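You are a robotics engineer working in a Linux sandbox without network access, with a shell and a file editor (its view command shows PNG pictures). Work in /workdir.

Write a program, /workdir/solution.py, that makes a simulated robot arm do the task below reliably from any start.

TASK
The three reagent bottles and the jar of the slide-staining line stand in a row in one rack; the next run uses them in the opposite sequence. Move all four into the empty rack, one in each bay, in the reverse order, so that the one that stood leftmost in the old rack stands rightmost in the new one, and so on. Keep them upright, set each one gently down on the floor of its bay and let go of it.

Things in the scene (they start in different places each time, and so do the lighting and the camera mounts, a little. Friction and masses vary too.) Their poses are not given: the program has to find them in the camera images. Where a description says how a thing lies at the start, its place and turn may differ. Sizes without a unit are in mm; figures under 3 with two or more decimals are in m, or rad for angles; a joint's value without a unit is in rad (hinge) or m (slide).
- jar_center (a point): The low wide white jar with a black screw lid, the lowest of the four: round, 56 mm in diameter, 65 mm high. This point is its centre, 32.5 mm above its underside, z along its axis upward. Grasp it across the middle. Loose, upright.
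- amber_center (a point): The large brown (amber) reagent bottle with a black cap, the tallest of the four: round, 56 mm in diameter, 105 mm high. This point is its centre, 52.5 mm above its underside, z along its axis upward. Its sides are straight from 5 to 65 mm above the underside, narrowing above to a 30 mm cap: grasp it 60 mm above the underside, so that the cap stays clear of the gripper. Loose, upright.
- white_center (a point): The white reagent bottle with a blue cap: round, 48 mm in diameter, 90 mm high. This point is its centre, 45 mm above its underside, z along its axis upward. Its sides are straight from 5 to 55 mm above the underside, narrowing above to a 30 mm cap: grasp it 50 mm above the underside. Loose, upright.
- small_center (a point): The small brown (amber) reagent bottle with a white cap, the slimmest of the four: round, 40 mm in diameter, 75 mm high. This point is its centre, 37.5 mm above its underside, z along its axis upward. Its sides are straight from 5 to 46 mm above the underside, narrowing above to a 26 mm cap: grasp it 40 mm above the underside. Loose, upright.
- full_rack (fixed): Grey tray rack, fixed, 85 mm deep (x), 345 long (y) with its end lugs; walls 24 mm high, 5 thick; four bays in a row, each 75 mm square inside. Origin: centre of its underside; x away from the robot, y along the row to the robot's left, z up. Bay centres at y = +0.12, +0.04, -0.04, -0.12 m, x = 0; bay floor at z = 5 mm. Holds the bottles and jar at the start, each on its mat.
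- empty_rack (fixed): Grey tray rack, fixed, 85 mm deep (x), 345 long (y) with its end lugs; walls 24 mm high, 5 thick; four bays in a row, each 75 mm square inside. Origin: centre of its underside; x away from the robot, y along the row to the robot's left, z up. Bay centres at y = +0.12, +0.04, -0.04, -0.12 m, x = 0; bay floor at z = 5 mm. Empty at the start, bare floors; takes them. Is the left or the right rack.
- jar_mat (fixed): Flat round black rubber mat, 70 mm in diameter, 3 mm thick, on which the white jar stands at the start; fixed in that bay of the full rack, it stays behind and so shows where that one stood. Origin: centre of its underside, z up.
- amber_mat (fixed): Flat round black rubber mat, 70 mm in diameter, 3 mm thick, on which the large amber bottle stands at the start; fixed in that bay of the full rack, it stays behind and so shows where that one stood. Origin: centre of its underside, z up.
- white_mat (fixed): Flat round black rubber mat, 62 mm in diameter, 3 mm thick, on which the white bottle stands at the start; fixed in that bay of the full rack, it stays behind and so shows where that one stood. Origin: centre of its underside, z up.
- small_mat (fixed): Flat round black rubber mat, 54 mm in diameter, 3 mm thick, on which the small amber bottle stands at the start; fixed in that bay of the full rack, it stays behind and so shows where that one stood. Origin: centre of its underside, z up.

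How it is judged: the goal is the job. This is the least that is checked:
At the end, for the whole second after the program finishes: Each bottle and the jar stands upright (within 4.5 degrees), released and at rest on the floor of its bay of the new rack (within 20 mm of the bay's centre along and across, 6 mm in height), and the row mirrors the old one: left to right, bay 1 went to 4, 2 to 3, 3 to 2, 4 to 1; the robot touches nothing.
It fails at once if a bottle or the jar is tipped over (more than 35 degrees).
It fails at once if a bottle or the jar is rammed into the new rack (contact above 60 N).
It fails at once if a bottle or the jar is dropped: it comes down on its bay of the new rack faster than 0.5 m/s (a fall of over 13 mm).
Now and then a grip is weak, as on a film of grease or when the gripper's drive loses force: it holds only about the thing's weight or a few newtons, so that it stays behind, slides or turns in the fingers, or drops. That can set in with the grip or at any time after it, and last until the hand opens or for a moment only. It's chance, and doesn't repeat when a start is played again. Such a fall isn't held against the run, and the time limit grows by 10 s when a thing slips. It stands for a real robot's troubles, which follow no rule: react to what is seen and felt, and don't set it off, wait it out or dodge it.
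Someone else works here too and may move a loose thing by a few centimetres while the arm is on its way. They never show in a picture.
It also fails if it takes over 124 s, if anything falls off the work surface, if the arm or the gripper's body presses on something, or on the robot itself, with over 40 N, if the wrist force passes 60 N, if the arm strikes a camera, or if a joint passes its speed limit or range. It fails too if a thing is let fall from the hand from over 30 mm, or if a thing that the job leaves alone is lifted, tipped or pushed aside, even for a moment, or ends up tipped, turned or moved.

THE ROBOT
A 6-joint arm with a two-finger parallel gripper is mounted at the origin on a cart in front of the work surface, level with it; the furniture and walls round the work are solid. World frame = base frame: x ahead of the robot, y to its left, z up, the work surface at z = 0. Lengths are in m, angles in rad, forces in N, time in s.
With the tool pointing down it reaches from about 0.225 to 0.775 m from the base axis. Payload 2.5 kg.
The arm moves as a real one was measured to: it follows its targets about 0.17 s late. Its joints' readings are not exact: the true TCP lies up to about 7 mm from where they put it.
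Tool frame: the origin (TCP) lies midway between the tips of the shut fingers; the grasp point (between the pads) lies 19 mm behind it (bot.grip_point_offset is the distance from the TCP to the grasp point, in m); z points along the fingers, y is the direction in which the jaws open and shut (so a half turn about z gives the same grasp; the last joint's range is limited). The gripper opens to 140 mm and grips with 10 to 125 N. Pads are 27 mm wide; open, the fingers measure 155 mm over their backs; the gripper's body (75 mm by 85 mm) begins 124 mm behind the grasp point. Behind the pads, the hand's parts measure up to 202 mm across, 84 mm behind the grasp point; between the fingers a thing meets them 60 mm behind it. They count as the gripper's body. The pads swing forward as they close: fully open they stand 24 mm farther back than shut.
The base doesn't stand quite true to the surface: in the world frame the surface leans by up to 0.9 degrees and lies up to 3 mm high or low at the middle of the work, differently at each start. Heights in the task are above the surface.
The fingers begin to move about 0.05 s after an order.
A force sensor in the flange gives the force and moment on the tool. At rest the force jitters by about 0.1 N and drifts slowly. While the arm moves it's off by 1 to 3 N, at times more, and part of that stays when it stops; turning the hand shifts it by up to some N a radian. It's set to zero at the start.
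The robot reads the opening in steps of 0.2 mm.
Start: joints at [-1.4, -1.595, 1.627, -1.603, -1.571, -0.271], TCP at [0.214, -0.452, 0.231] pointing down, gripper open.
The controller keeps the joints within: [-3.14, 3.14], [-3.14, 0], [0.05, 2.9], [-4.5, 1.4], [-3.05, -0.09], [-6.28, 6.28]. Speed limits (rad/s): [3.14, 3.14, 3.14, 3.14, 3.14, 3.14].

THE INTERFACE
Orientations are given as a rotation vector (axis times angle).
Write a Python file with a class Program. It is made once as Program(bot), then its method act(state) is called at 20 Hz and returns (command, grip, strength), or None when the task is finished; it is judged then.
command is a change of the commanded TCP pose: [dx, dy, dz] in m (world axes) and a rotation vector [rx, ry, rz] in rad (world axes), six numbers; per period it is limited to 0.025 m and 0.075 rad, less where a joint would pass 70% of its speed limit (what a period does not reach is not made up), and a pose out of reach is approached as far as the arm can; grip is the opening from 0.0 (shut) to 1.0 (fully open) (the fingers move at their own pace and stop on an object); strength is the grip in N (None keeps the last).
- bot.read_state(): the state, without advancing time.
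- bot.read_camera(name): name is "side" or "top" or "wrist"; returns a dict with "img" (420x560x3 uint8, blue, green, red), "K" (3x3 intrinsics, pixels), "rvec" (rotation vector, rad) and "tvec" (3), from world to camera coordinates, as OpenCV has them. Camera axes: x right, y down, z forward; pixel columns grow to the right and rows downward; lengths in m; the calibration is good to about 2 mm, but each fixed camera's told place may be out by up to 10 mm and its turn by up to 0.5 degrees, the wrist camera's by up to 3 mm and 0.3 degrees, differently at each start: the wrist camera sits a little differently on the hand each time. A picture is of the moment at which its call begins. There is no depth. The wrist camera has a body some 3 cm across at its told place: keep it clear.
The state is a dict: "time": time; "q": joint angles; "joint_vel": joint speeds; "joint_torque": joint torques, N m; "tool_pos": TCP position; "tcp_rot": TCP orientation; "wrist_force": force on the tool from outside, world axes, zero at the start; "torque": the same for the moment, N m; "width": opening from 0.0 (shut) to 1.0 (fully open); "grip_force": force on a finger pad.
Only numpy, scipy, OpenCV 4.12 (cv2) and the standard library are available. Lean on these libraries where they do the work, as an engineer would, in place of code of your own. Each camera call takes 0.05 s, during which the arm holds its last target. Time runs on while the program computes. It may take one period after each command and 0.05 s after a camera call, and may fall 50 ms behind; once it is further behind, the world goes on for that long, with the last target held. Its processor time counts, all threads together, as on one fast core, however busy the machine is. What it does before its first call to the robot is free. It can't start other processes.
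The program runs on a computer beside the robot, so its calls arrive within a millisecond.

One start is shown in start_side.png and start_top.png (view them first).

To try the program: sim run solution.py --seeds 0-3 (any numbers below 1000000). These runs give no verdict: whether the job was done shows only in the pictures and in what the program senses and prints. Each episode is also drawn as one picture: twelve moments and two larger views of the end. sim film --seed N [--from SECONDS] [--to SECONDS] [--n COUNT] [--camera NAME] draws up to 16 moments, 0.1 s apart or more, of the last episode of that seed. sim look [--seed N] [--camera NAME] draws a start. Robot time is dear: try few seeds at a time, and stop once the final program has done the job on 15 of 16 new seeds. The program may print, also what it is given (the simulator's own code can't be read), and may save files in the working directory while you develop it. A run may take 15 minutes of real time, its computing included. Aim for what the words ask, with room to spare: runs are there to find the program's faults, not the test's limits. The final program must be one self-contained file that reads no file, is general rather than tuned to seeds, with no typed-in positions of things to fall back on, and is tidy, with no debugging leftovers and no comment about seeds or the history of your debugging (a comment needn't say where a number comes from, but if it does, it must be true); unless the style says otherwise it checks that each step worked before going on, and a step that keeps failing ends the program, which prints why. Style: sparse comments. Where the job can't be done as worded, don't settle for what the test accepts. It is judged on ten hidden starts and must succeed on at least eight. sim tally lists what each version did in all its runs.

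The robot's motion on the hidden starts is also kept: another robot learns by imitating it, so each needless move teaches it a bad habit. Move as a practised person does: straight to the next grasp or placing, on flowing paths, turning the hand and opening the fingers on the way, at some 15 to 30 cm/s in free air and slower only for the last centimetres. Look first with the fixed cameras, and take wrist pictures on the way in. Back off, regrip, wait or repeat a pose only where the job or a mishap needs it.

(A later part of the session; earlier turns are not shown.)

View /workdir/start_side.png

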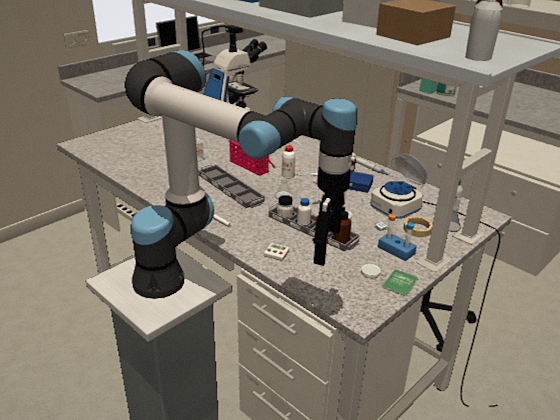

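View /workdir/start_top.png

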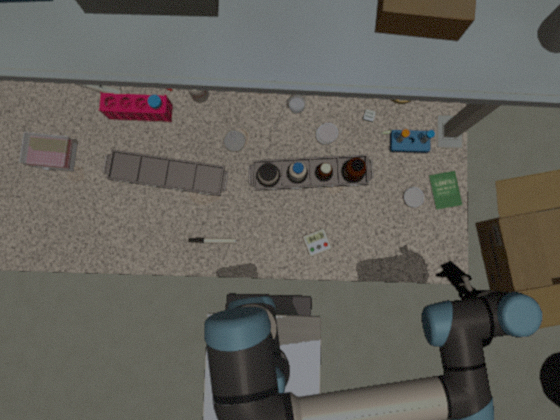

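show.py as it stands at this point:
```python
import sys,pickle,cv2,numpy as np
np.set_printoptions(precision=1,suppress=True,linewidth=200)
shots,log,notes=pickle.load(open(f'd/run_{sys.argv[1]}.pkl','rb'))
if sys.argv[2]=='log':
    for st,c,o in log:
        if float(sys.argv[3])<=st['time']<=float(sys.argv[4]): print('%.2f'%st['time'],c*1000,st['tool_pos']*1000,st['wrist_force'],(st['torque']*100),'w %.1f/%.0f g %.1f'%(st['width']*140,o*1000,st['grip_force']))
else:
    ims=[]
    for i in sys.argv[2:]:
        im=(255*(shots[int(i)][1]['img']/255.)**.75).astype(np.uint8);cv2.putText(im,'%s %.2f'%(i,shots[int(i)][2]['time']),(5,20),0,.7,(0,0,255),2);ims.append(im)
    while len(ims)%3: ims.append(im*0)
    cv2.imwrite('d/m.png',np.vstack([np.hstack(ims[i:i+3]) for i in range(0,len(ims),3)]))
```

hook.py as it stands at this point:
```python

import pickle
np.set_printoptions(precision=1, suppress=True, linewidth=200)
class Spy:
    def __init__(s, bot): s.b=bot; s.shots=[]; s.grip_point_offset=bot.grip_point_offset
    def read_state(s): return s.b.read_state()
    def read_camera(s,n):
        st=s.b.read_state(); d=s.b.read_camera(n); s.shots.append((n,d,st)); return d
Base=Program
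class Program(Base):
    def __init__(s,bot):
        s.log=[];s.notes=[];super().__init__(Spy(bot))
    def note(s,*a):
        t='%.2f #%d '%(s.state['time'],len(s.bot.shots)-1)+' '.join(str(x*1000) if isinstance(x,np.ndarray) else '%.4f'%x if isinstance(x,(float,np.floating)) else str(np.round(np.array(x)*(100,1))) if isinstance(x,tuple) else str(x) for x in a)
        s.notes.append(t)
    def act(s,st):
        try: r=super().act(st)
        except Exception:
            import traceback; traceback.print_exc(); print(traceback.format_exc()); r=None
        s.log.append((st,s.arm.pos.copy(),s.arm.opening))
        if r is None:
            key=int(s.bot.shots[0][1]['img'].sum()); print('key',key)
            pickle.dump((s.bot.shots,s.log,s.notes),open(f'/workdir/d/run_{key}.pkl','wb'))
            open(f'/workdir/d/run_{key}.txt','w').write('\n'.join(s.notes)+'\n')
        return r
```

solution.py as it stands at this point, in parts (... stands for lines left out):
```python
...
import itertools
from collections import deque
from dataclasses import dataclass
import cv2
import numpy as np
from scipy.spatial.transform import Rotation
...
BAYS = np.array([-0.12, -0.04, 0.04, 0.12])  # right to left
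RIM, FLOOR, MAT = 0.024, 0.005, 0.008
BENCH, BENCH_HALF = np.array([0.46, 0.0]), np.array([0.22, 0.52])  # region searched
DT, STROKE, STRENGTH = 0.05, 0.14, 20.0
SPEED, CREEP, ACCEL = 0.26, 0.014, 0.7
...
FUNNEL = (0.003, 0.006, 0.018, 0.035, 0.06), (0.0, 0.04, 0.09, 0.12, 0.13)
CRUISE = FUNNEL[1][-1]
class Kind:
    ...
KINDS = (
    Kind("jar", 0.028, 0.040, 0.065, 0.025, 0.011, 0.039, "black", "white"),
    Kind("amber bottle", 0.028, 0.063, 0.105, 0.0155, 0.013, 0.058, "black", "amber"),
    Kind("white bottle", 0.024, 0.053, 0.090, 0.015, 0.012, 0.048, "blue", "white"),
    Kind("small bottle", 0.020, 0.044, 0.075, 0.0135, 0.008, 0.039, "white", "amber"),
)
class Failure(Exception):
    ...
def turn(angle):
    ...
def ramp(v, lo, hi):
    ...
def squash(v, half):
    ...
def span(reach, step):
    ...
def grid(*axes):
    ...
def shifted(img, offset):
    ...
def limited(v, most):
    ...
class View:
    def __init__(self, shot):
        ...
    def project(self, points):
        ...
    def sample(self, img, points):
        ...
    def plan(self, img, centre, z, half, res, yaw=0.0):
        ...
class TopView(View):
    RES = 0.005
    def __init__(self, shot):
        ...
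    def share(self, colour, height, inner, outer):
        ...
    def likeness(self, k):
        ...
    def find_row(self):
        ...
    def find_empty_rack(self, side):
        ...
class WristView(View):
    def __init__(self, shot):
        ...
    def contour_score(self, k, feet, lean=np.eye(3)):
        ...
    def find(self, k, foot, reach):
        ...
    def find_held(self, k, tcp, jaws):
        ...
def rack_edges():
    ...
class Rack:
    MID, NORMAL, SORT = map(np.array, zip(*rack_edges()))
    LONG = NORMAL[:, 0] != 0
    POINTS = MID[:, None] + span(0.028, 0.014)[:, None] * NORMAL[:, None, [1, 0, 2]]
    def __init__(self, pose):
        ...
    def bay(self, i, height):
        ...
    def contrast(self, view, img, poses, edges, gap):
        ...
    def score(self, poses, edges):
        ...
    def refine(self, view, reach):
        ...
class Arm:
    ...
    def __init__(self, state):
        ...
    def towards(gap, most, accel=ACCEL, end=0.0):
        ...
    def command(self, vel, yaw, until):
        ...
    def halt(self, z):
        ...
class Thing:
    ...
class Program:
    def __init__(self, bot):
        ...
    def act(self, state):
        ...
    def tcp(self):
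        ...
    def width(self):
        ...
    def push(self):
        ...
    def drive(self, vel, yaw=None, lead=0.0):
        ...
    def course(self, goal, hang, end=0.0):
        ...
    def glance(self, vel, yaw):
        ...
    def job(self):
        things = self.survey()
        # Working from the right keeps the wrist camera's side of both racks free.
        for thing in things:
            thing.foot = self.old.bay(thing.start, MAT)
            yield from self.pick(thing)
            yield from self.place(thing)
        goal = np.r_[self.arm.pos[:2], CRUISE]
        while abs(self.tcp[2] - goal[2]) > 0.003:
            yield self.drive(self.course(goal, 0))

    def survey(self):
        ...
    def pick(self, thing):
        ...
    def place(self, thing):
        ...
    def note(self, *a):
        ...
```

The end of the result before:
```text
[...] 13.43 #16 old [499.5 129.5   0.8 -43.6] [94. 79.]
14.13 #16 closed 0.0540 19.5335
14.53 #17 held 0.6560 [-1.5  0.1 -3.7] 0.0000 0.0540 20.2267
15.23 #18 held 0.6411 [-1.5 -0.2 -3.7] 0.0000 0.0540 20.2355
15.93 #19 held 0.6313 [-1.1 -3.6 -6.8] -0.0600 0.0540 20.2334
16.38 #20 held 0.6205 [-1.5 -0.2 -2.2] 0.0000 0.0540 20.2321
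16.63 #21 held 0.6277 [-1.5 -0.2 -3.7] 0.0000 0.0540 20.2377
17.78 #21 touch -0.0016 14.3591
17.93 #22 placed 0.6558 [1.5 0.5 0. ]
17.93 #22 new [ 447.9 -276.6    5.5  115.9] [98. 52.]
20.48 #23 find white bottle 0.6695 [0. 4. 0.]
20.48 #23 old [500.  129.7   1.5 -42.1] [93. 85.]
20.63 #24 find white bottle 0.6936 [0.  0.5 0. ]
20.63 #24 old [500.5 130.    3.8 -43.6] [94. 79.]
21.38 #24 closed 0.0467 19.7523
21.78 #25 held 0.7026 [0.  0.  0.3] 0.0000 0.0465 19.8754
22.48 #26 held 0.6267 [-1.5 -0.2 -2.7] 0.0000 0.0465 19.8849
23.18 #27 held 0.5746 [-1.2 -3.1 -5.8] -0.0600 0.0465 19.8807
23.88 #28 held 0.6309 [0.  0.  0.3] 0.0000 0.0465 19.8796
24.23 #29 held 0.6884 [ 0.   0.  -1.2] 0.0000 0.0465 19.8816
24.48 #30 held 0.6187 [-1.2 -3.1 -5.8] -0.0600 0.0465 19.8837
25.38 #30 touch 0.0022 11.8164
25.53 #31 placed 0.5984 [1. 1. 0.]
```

```bash
cd /workdir; sim film --seed 21 --from 16.5 --to 18.96 --n 16 --camera wrist; python3 show.py 71129181 log 22.0 23.6; python3 show.py 71129181 log 16.5 17.3;python3 show.py 82641234 log 9.7 10.4; python3 show.py 71129181 27 28 29 30 36 37
```

View /workdir/d/m.png

```text
picture: /workdir/pics/part_0_21.png
22.02 [562.3 -13.5  43. ] [562.2 -13.4  44.3] [ 0.3  0.8 -0.1] [ 3.7 -3.2 -0.5] w 74.0/0 g 0.0
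22.07 [562.3 -13.5  43. ] [562.2 -13.4  43.7] [0.5 0.6 0.3] [ 3.2 -2.5 -1. ] w 61.7/0 g 0.0
22.12 [562.3 -13.5  43. ] [562.3 -13.5  43.3] [0.3 1.3 2.9] [10.1 52.4  0.4] w 49.2/0 g 1.5
22.17 [562.3 -13.5  45.6] [562.3 -13.5  43.4] [-4.   1.8  7.9] [ 23.5 139.2   2.5] w 45.8/0 g 19.2
22.22 [562.3 -13.5  50.8] [562.3 -13.5  43.4] [-3.7  1.9  8.1] [ 21.7 134.8   1.8] w 45.8/0 g 19.2
22.27 [562.3 -13.5  58.7] [562.2 -13.5  43.7] [ 0.3  1.4 -1.6] [ 5.2 -9.3 -0.4] w 45.7/0 g 19.8
22.32 [562.3 -13.5  69.2] [562.1 -13.4  45. ] [ 0.2  1.2 -2.5] [  3.5 -12.4  -2.3] w 45.1/0 g 21.3
22.37 [562.3 -13.5  82.2] [562.  -13.4  48.2] [ 0.   0.7 -3. ] [ 1.5 -2.9  0.2] w 45.1/0 g 20.0
22.42 [562.3 -13.5  95.2] [562.  -13.4  53.6] [ 0.5  1.3 -2.9] [ 2.1 -3.2 -1.3] w 45.1/0 g 17.1
22.47 [562.3 -13.5 108.2] [562.  -13.4  61.4] [-0.   0.9 -2.9] [-0.8  8.5 -0.9] w 45.1/0 g 12.8
22.52 [561.5  -8.4 123.4] [562.2 -13.5  71.2] [1.1 0.5 0.3] [  0.4 -35.5  -0.9] w 43.3/0 g 9.8
22.57 [561.5  -8.4 132.6] [562.8 -13.6  83. ] [-4.5 -0.  16. ] [ -3.5 159.    3.9] w 31.1/0 g 16.4
22.67 [561.5  -8.4 136.2] [562.7 -11.4 106.2] [0.5 1.2 1.4] [ 0.7 -1.9 -0.7] w 23.3/0 g 0.0
22.72 [561.5  -8.4 136.2] [562.4 -10.2 115.1] [0.4 1.5 0.5] [ 3.6  0.3 -0.9] w 3.6/0 g 0.0
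22.82 [561.5  -8.4 136.2] [562.1  -9.1 128.3] [-0.1  1.1  0.5] [ 1.9 -2.8 -0. ] w 0.0/0 g 0.0
22.87 [561.5  -8.4 136.2] [562.   -8.8 131.8] [0.1 0.9 1.1] [ 2.6 -2.8 -1.1] w 0.0/0 g 0.0
22.97 [561.5  -8.4 136.2] [561.7  -8.6 134.9] [0.2 0.6 0.1] [ 2.5 -1.6 -1.4] w 0.0/0 g 0.0
23.02 [561.5  -8.4 136.2] [561.6  -8.5 135.5] [-0.   1.2  0. ] [ 1.  -1.3 -0.8] w 0.0/0 g 0.0
23.12 [561.5  -8.4 136.2] [561.5  -8.5 136. ] [ 0.4  1.  -0. ] [ 1.2 -2.9 -1.6] w 0.0/0 g 0.0
23.17 [561.5  -8.4 136.2] [561.5  -8.5 136.1] [ 0.5  1.  -0.1] [ 0.9 -3.1 -0.5] w 0.0/0 g 0.0
23.27 [561.5  -8.4 136.2] [561.5  -8.4 136.1] [ 0.3  0.8 -0.2] [ 1.8 -0.7 -1.2] w 0.0/0 g 0.0
23.32 [561.5  -8.4 136.2] [561.5  -8.4 136.2] [ 0.4  0.9 -0.2] [ 2.4 -3.6 -0.4] w 0.0/0 g 0.0
23.42 [561.5  -8.4 136.2] [561.5  -8.4 136.2] [ 0.3  1.  -0.2] [ 1.9 -1.5 -1.8] w 0.0/0 g 0.0
23.47 [561.5  -8.4 136.2] [561.5  -8.4 136.2] [ 0.4  1.3 -0.3] [ 2.1 -1.9 -1.8] w 0.0/0 g 0.0
23.57 [561.5  -8.4 136.2] [561.5  -8.4 136.2] [ 0.1  0.9 -0.1] [ 1.5 -2.8 -1.1] w 0.0/0 g 0.0
16.52 [559.1 -93.2  32.5] [559.  -93.2  33.2] [ 0.2  0.7 -0.3] [ 3.1 -2.9  0.6] w 53.7/0 g 0.0
16.57 [559.1 -93.2  32.5] [559.1 -93.2  32.9] [-0.   0.5  0.3] [ 2.  -2.2 -2.2] w 41.2/0 g 0.0
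16.62 [559.1 -93.2  35.1] [559.2 -93.3  32.9] [-3.   1.5  6.9] [31.9 99.8 -1.3] w 38.1/0 g 19.9
16.67 [559.1 -93.2  40.3] [559.2 -93.3  32.9] [-3.1  1.4  6.9] [ 29.3 101.3   0.5] w 38.1/0 g 19.9
16.72 [559.1 -93.2  48.2] [559.1 -93.2  33.2] [ 0.2  0.5 -1.2] [ 1.  -4.5 -0.2] w 38.1/0 g 19.7
16.77 [559.1 -93.2  58.7] [558.9 -93.2  34.5] [-0.1  0.7 -1.3] [ 2.  -1.6 -0.7] w 38.1/0 g 19.7
16.82 [559.1 -93.2  71.7] [558.8 -93.1  37.7] [ 0.2  1.1 -1.9] [ 1.4 -2.3  0.4] w 38.1/0 g 19.7
16.87 [559.1 -93.2  84.7] [558.8 -93.1  43.1] [ 0.3  0.  -2.4] [-3.8 -6.2  1.1] w 37.6/0 g 20.4
16.92 [559.1 -93.2  97.7] [558.9 -93.1  50.9] [-0.2 -0.2 -1.9] [ 1.6 -2.   0.9] w 37.6/0 g 20.2
16.97 [559.  -88.1 112.9] [559.1 -93.2  60.8] [-0.2 -0.1 -2.1] [ 1.6 -2.2 -1. ] w 37.6/0 g 20.2
17.02 [558.7 -77.9 126.9] [559.3 -93.2  72. ] [ 0.1  0.3 -1.8] [-4.9 -3.3  0.3] w 38.0/0 g 13.4
17.12 [558.4 -68.8 135.1] [559.8 -91.2  95.6] [0.1 0.2 0.5] [-11.7  -7.6  -0.4] w 38.1/0 g 12.4
17.17 [558.1 -57.4 142.5] [559.5 -88.3 105.2] [ 0.1 -1.1 -1.3] [-20.8  -1.2  -0.5] w 38.1/0 g 12.3
17.22 [557.8 -44.6 148.7] [559.3 -83.2 114.8] [ 0.6  0.  -0.2] [-16.3  -2.9  -0.7] w 38.1/0 g 12.3
17.27 [557.4 -31.6 153.6] [559.2 -76.  124.1] [ 0.3 -0.8 -0.6] [-15.6  -3.1   0.2] w 38.1/0 g 12.3
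9.73 [ 454.3 -176.8  156.5] [ 463.6 -123.8  156.3] [-1.3  0.6 -1.6] [-1.8 -2.4 -0.8] w 54.4/0 g 20.3
9.78 [ 452.2 -189.5  156.5] [ 461.5 -136.7  156.2] [-0.5  0.4 -2.4] [-1.4 -1.4 -1.5] w 54.4/0 g 20.3
9.83 [ 450.3 -200.7  153.8] [ 459.4 -149.5  156.3] [-0.2  0.9 -2.3] [-0.5 -1.7 -0.6] w 54.4/0 g 20.3
9.88 [ 448.  -215.1  148.7] [ 457.2 -162.3  156.3] [-0.4  0.  -1.6] [-2.6 -1.6  0.1] w 54.4/0 g 20.3
9.93 [ 446.2 -225.7  137.7] [ 455.2 -174.9  155.9] [ 0.2  0.1 -1.2] [-2.6 -1.8 -0.8] w 54.4/0 g 20.3
10.03 [ 445.4 -230.6  127.7] [ 451.2 -198.3  152.2] [-0.7 -0.6 -1.5] [-23.8   6.   -0.9] w 54.4/0 g 20.3
10.08 [ 444.6 -235.4  108.4] [ 449.8 -207.3  148.9] [-0.6  0.1  1.3] [-5.5  2.1  2.9] w 54.2/0 g 19.7
10.13 [ 444.3 -237.    88.9] [ 448.5 -215.5  143.3] [-0.3  0.4 -1. ] [-15.8  10.4   0.4] w 53.9/0 g 22.5
10.23 [ 444.4 -236.8   77. ] [ 446.2 -227.8  124.4] [-1.5 -0.5 -2.6] [-15.7   9.4   0.1] w 53.9/0 g 22.3
10.28 [ 444.4 -236.8   66.7] [ 445.8 -231.6  114.5] [-0.5  0.4 -0. ] [-16.3  -2.9  -0.1] w 53.9/0 g 22.3
10.33 [ 444.4 -236.8   58.1] [ 445.4 -234.   102.8] [-0.  -0.1 -1.8] [-13.6  -1.7  -1.5] w 53.9/0 g 22.3
10.38 [ 444.4 -236.8   51. ] [ 445.  -235.4   90.9] [ 0.1 -0.5 -2.1] [-9.  -0.5 -0.3] w 53.9/0 g 22.3
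```

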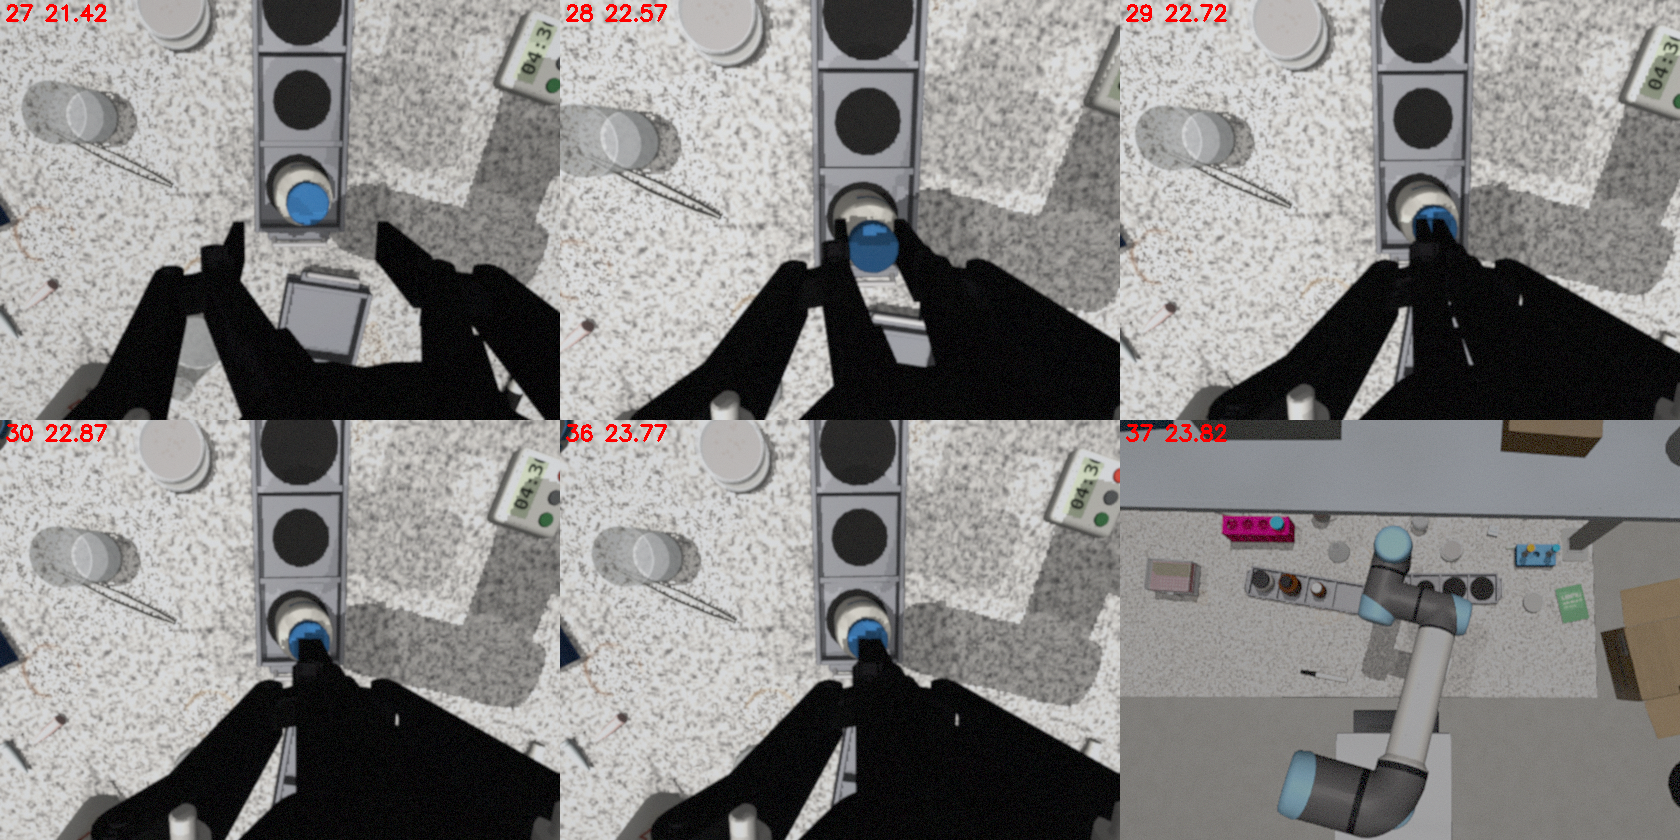

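View /workdir/pics/part_0_21.png

View /workdir/pics/film_14_21.png

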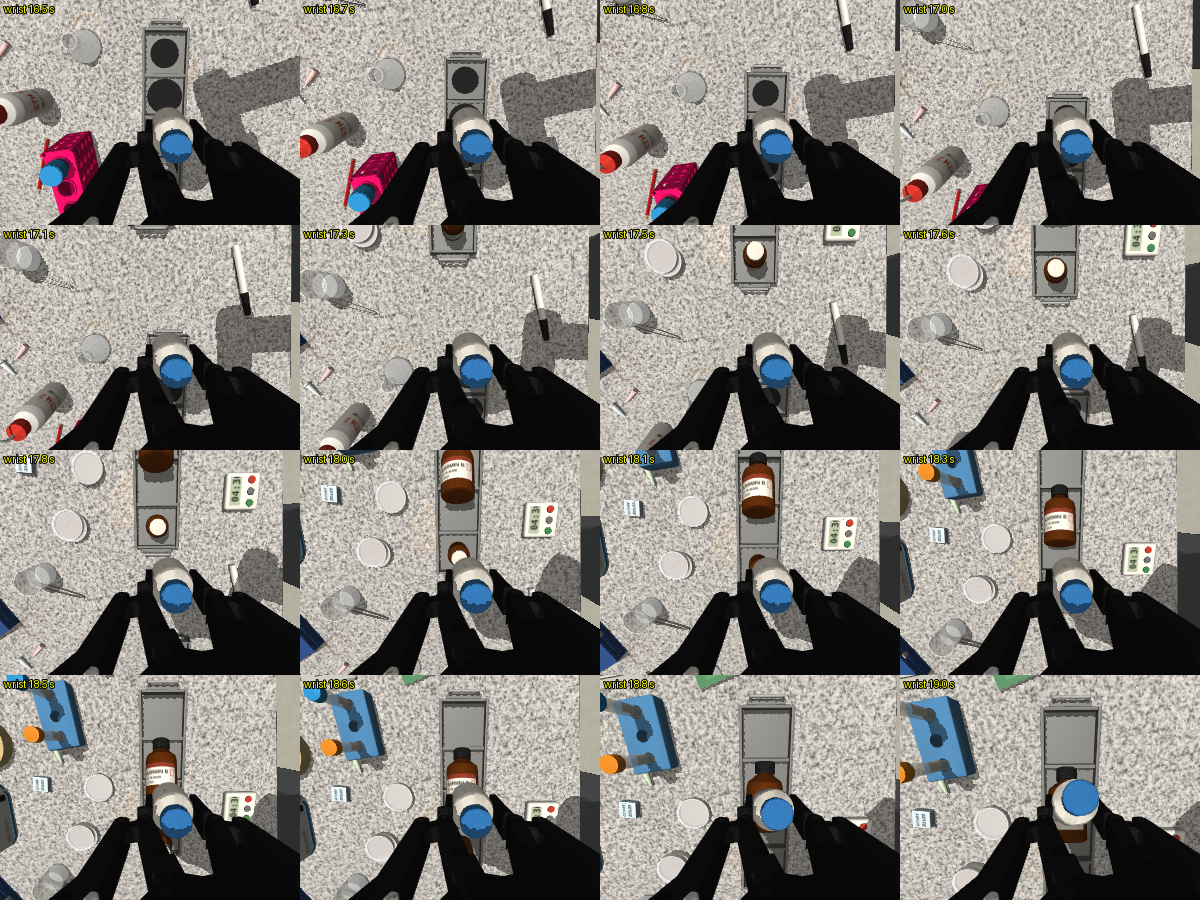

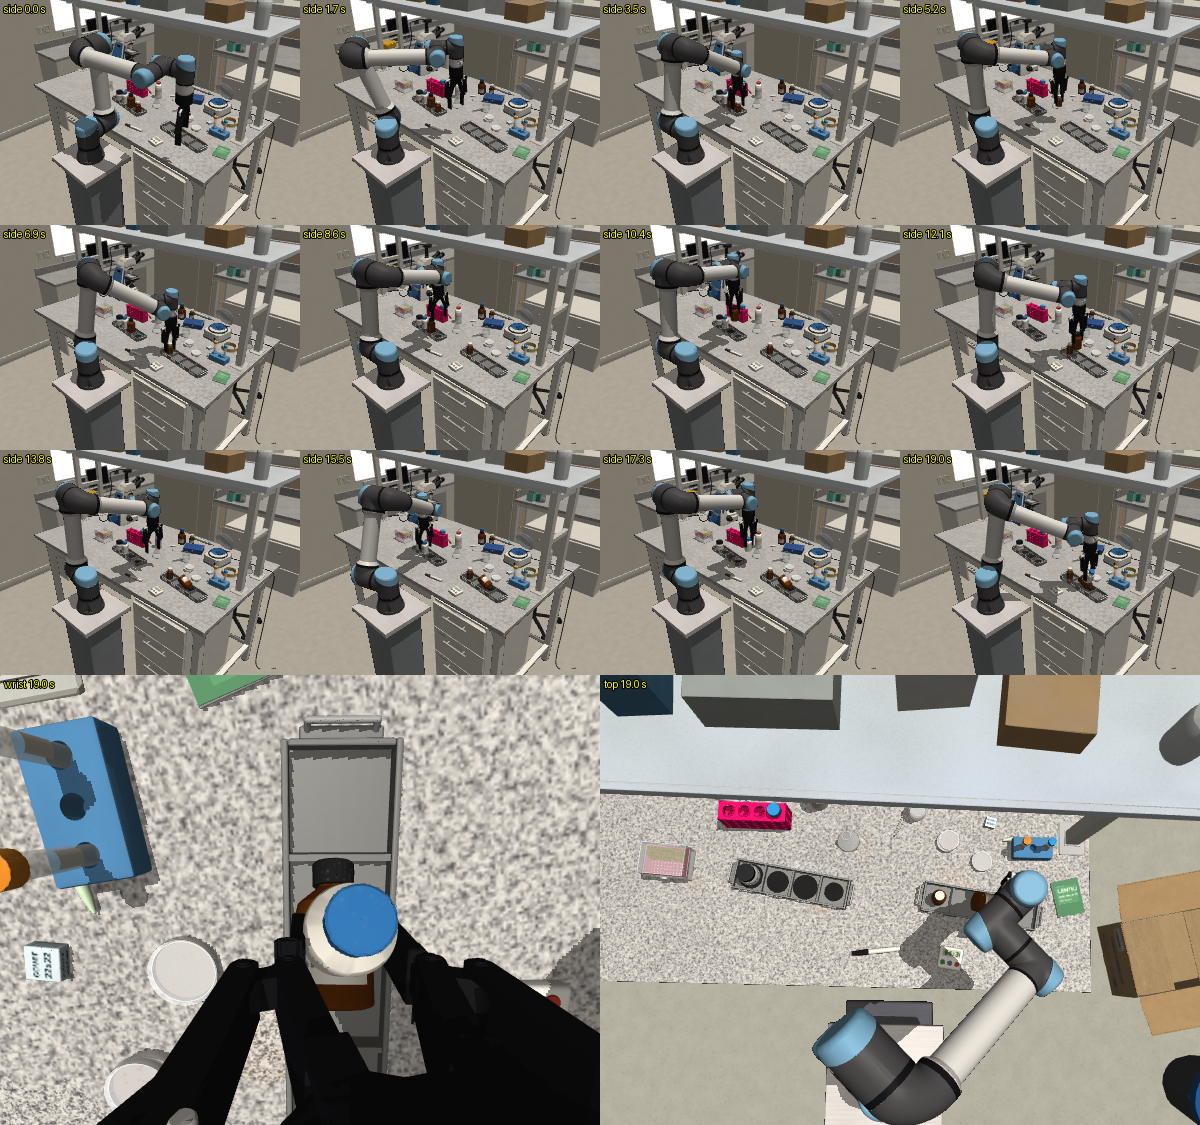

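```bash
cd /workdir; sim film --seed 21 --from 11.6 --to 13.6 --n 16 --camera wrist; cp pics/part_*_21.png d/; ls pics | grep part
```

View /workdir/pics/part_1_21.png

```text
picture: /workdir/pics/part_1_21.png
part_0_21.png
part_1_21.png
```

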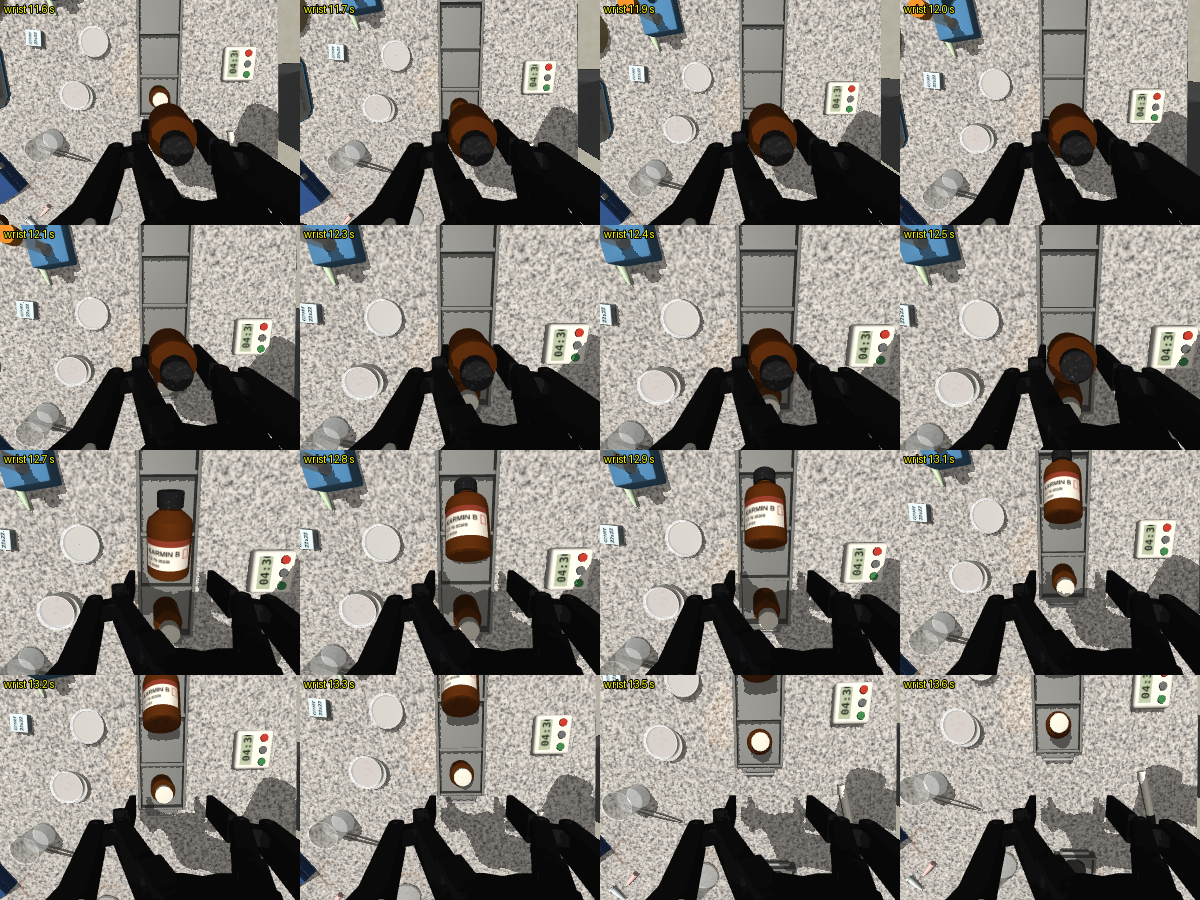

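```bash
cd /workdir; cat > hook.py <<'E'

import pickle
np.set_printoptions(precision=1, suppress=True, linewidth=200)
class Spy:
    def __init__(s, bot): s.b=bot; s.n=0; s.f=None; s.grip_point_offset=bot.grip_point_offset
    def read_state(s): return s.b.read_state()
    def put(s,*r):
        if s.f: pickle.dump(r,s.f); s.f.flush()
    def read_camera(s,n):
        st=s.b.read_state(); d=s.b.read_camera(n)
        if not s.f:
            key=int(d['img'].sum()); print('key',key,flush=True); s.f=open(f'/workdir/d/run_{key}.pk','wb'); s.t=open(f'/workdir/d/run_{key}.txt','w'); open('/workdir/d/keys','a').write(f'{key}\n')
        s.n+=1; s.put('shot',n,d,st); return d
Base=Program
class Program(Base):
    def __init__(s,bot):
        super().__init__(Spy(bot))
    def note(s,*a):
        t='%.2f #%d '%(s.state['time'],s.bot.n-1)+' '.join(str(x*1000) if isinstance(x,np.ndarray) else '%.4f'%x if isinstance(x,(float,np.floating)) else str(np.round(np.array(x)*(100,1))) if isinstance(x,tuple) else str(x) for x in a)
        s.bot.t.write(t+'\n'); s.bot.t.flush()
    def act(s,st):
        try: r=super().act(st)
        except Exception:
            import traceback; print(traceback.format_exc()); r=None
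        s.bot.put('log',st,s.arm.pos.copy(),s.arm.opening)
        return r
E
cat > load.py <<'E'
import pickle,os
def load(key):
    if not os.path.exists(f'd/run_{key}.pk'): return pickle.load(open(f'd/run_{key}.pkl','rb'))[:2]
    f=open(f'd/run_{key}.pk','rb');shots=[];log=[]
    while True:
        try: r=pickle.load(f)
        except EOFError: return shots,log
        (shots if r[0]=='shot' else log).append(r[1:])
E
sed -i 's/^shots,log,notes=.*/from load import load; shots,log=load(sys.argv[1])/' show.py
cat > go.sh <<'E'
rm -f d/keys; cat solution.py hook.py > dev.py; sim run ${3:-dev.py} --seeds $1 | tee d/last.out
for k in $(cat d/keys); do echo "== $k"; grep -E "${2:-.}" d/run_$k.txt; done
E
sed 's/for thing in things:/for thing in things[:1]:/' solution.py | cat - hook.py > dev1.py; bash go.sh 21 . dev1.py; python3 show.py $(cat d/keys) 2 4 5 6 7
```

View /workdir/d/m.png

```text
seed 21: ran (9.07 s, 0.07 s of it while the program computed)
  peaks (forces smoothed over 0.04 s; joint_speed as a share of its limit): {'wrist_N': 11.67, 'joint_speed': 0.39}
  printed:
    key 75081736
seed 21 drawn, picture: /workdir/pics/film_15_21.png
1 run
== 75081736
0.00 #0 survey 0.7900 1.6699 [ 545.   285.     0.  -174.5] [ 487.6 -241.8    0.  -157.1] ['small bottle', 'amber bottle', 'white bottle', 'jar']
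2.88 #1 find small bottle 0.6693 [-7. -8.  0.]
2.88 #1 old [ 534.5  273.8    6.2 -153.5] [80. 10.]
3.02 #2 find small bottle 0.7275 [0. 0. 0.]
3.02 #2 old [ 534.3  273.3    4.5 -153.5] [98. 22.]
3.83 #2 closed 0.0381 19.6111
4.22 #3 held 0.7057 [ 1.5 -0.2 -1.2] 0.0000 0.0381 19.6663
4.88 #4 held 0.7054 [ 1.5 -0.2 -1.2] 0.0000 0.0381 19.6614
5.03 #5 held 0.6854 [ 1.5 -0.2 -1.2] 0.0000 0.0381 19.6647
5.03 #5 new [ 484.  -258.     0.  -185.6] [69.  9.]
5.33 #6 held 0.6114 [ 3.  -0.5  1.8] 0.0000 0.0381 19.6659
5.33 #6 new [ 486.7 -256.7    9.3 -157.1] [104.  26.]
5.58 #7 held 0.6387 [ 1.5 -0.3  1.8] 0.0000 0.0381 19.6684
5.58 #7 new [ 486.9 -256.9    9.5 -155.6] [107.  44.]
6.78 #7 touch -0.0026 8.7486
6.92 #8 placed 0.7190 [-1. -1.  0.]
6.92 #8 new [ 488.9 -244.3   12.2 -152.6] [83. 53.]
```

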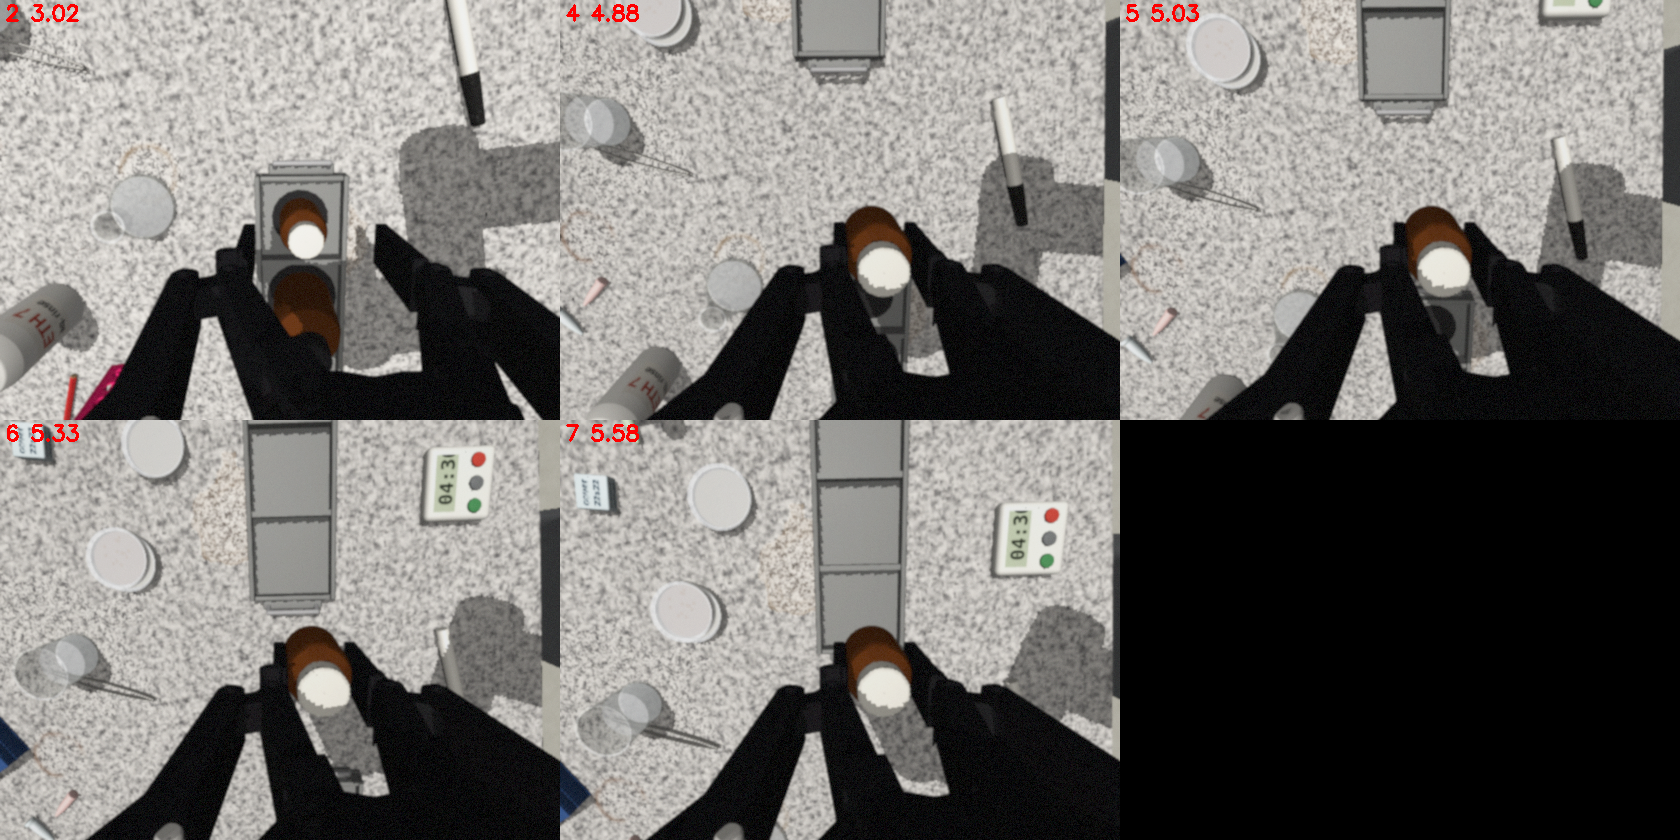

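```bash
cd /workdir; python3 - <<'E'
from load import load
import numpy as np,glob
for k in (72895401,78954757,70404249,71129181,82641234):
    _,log=load(k);seg=[]
    for st,c,o in log:
        if o==0 and (seg or st['grip_force']>12): seg.append((st['width']*140,st['grip_force'],st['wrist_force'][2]))
        elif seg:
            a=np.array(seg);print(k,'w0 %.2f w1 %.2f w4 %.2f'%(a[0,0],a[1,0],a[4,0]),'w range %.2f %.2f'%(a[1:,0].min()-a[1,0],a[1:,0].max()-a[1,0]),'g %.1f %.1f'%(a[1:,1].min(),a[1:,1].max()));seg=[]
E
```

```text
72895401 w0 38.13 w1 38.13 w4 38.13 w range 0.00 0.00 g 19.7 19.8
72895401 w0 53.52 w1 53.52 w4 53.52 w range 0.00 0.00 g 20.1 20.2
72895401 w0 54.38 w1 54.38 w4 54.21 w range -0.17 0.00 g 19.4 20.2
72895401 w0 46.00 w1 46.00 w4 46.00 w range 0.00 0.00 g 19.5 19.9
78954757 w0 46.68 w1 46.68 w4 46.51 w range -0.17 0.00 g 19.5 19.9
78954757 w0 54.04 w1 54.04 w4 53.86 w range -0.17 0.00 g 19.8 20.4
78954757 w0 53.01 w1 53.01 w4 52.84 w range -0.17 0.00 g 19.6 20.2
78954757 w0 37.45 w1 37.45 w4 37.28 w range -0.17 0.00 g 19.6 19.7
70404249 w0 54.21 w1 54.21 w4 54.04 w range -0.17 0.00 g 18.9 20.1
70404249 w0 54.21 w1 54.21 w4 54.04 w range -0.17 0.00 g 19.1 20.3
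70404249 w0 46.17 w1 46.17 w4 46.00 w range -0.17 0.00 g 19.4 19.9
70404249 w0 38.82 w1 38.82 w4 38.82 w range 0.00 0.00 g 19.7 19.8
71129181 w0 54.55 w1 54.55 w4 54.55 w range 0.00 0.00 g 19.5 20.4
71129181 w0 54.38 w1 54.38 w4 54.38 w range 0.00 0.00 g 19.6 20.4
71129181 w0 38.13 w1 38.13 w4 38.13 w range -0.51 0.17 g 12.3 20.4
82641234 w0 38.30 w1 38.30 w4 38.30 w range 0.00 0.00 g 19.7 20.1
82641234 w0 54.38 w1 54.38 w4 54.38 w range -0.51 0.00 g 19.7 22.5
82641234 w0 54.04 w1 54.04 w4 54.04 w range 0.00 0.00 g 19.5 20.6
82641234 w0 46.68 w1 46.68 w4 46.51 w range -0.17 0.00 g 19.8 19.9
```

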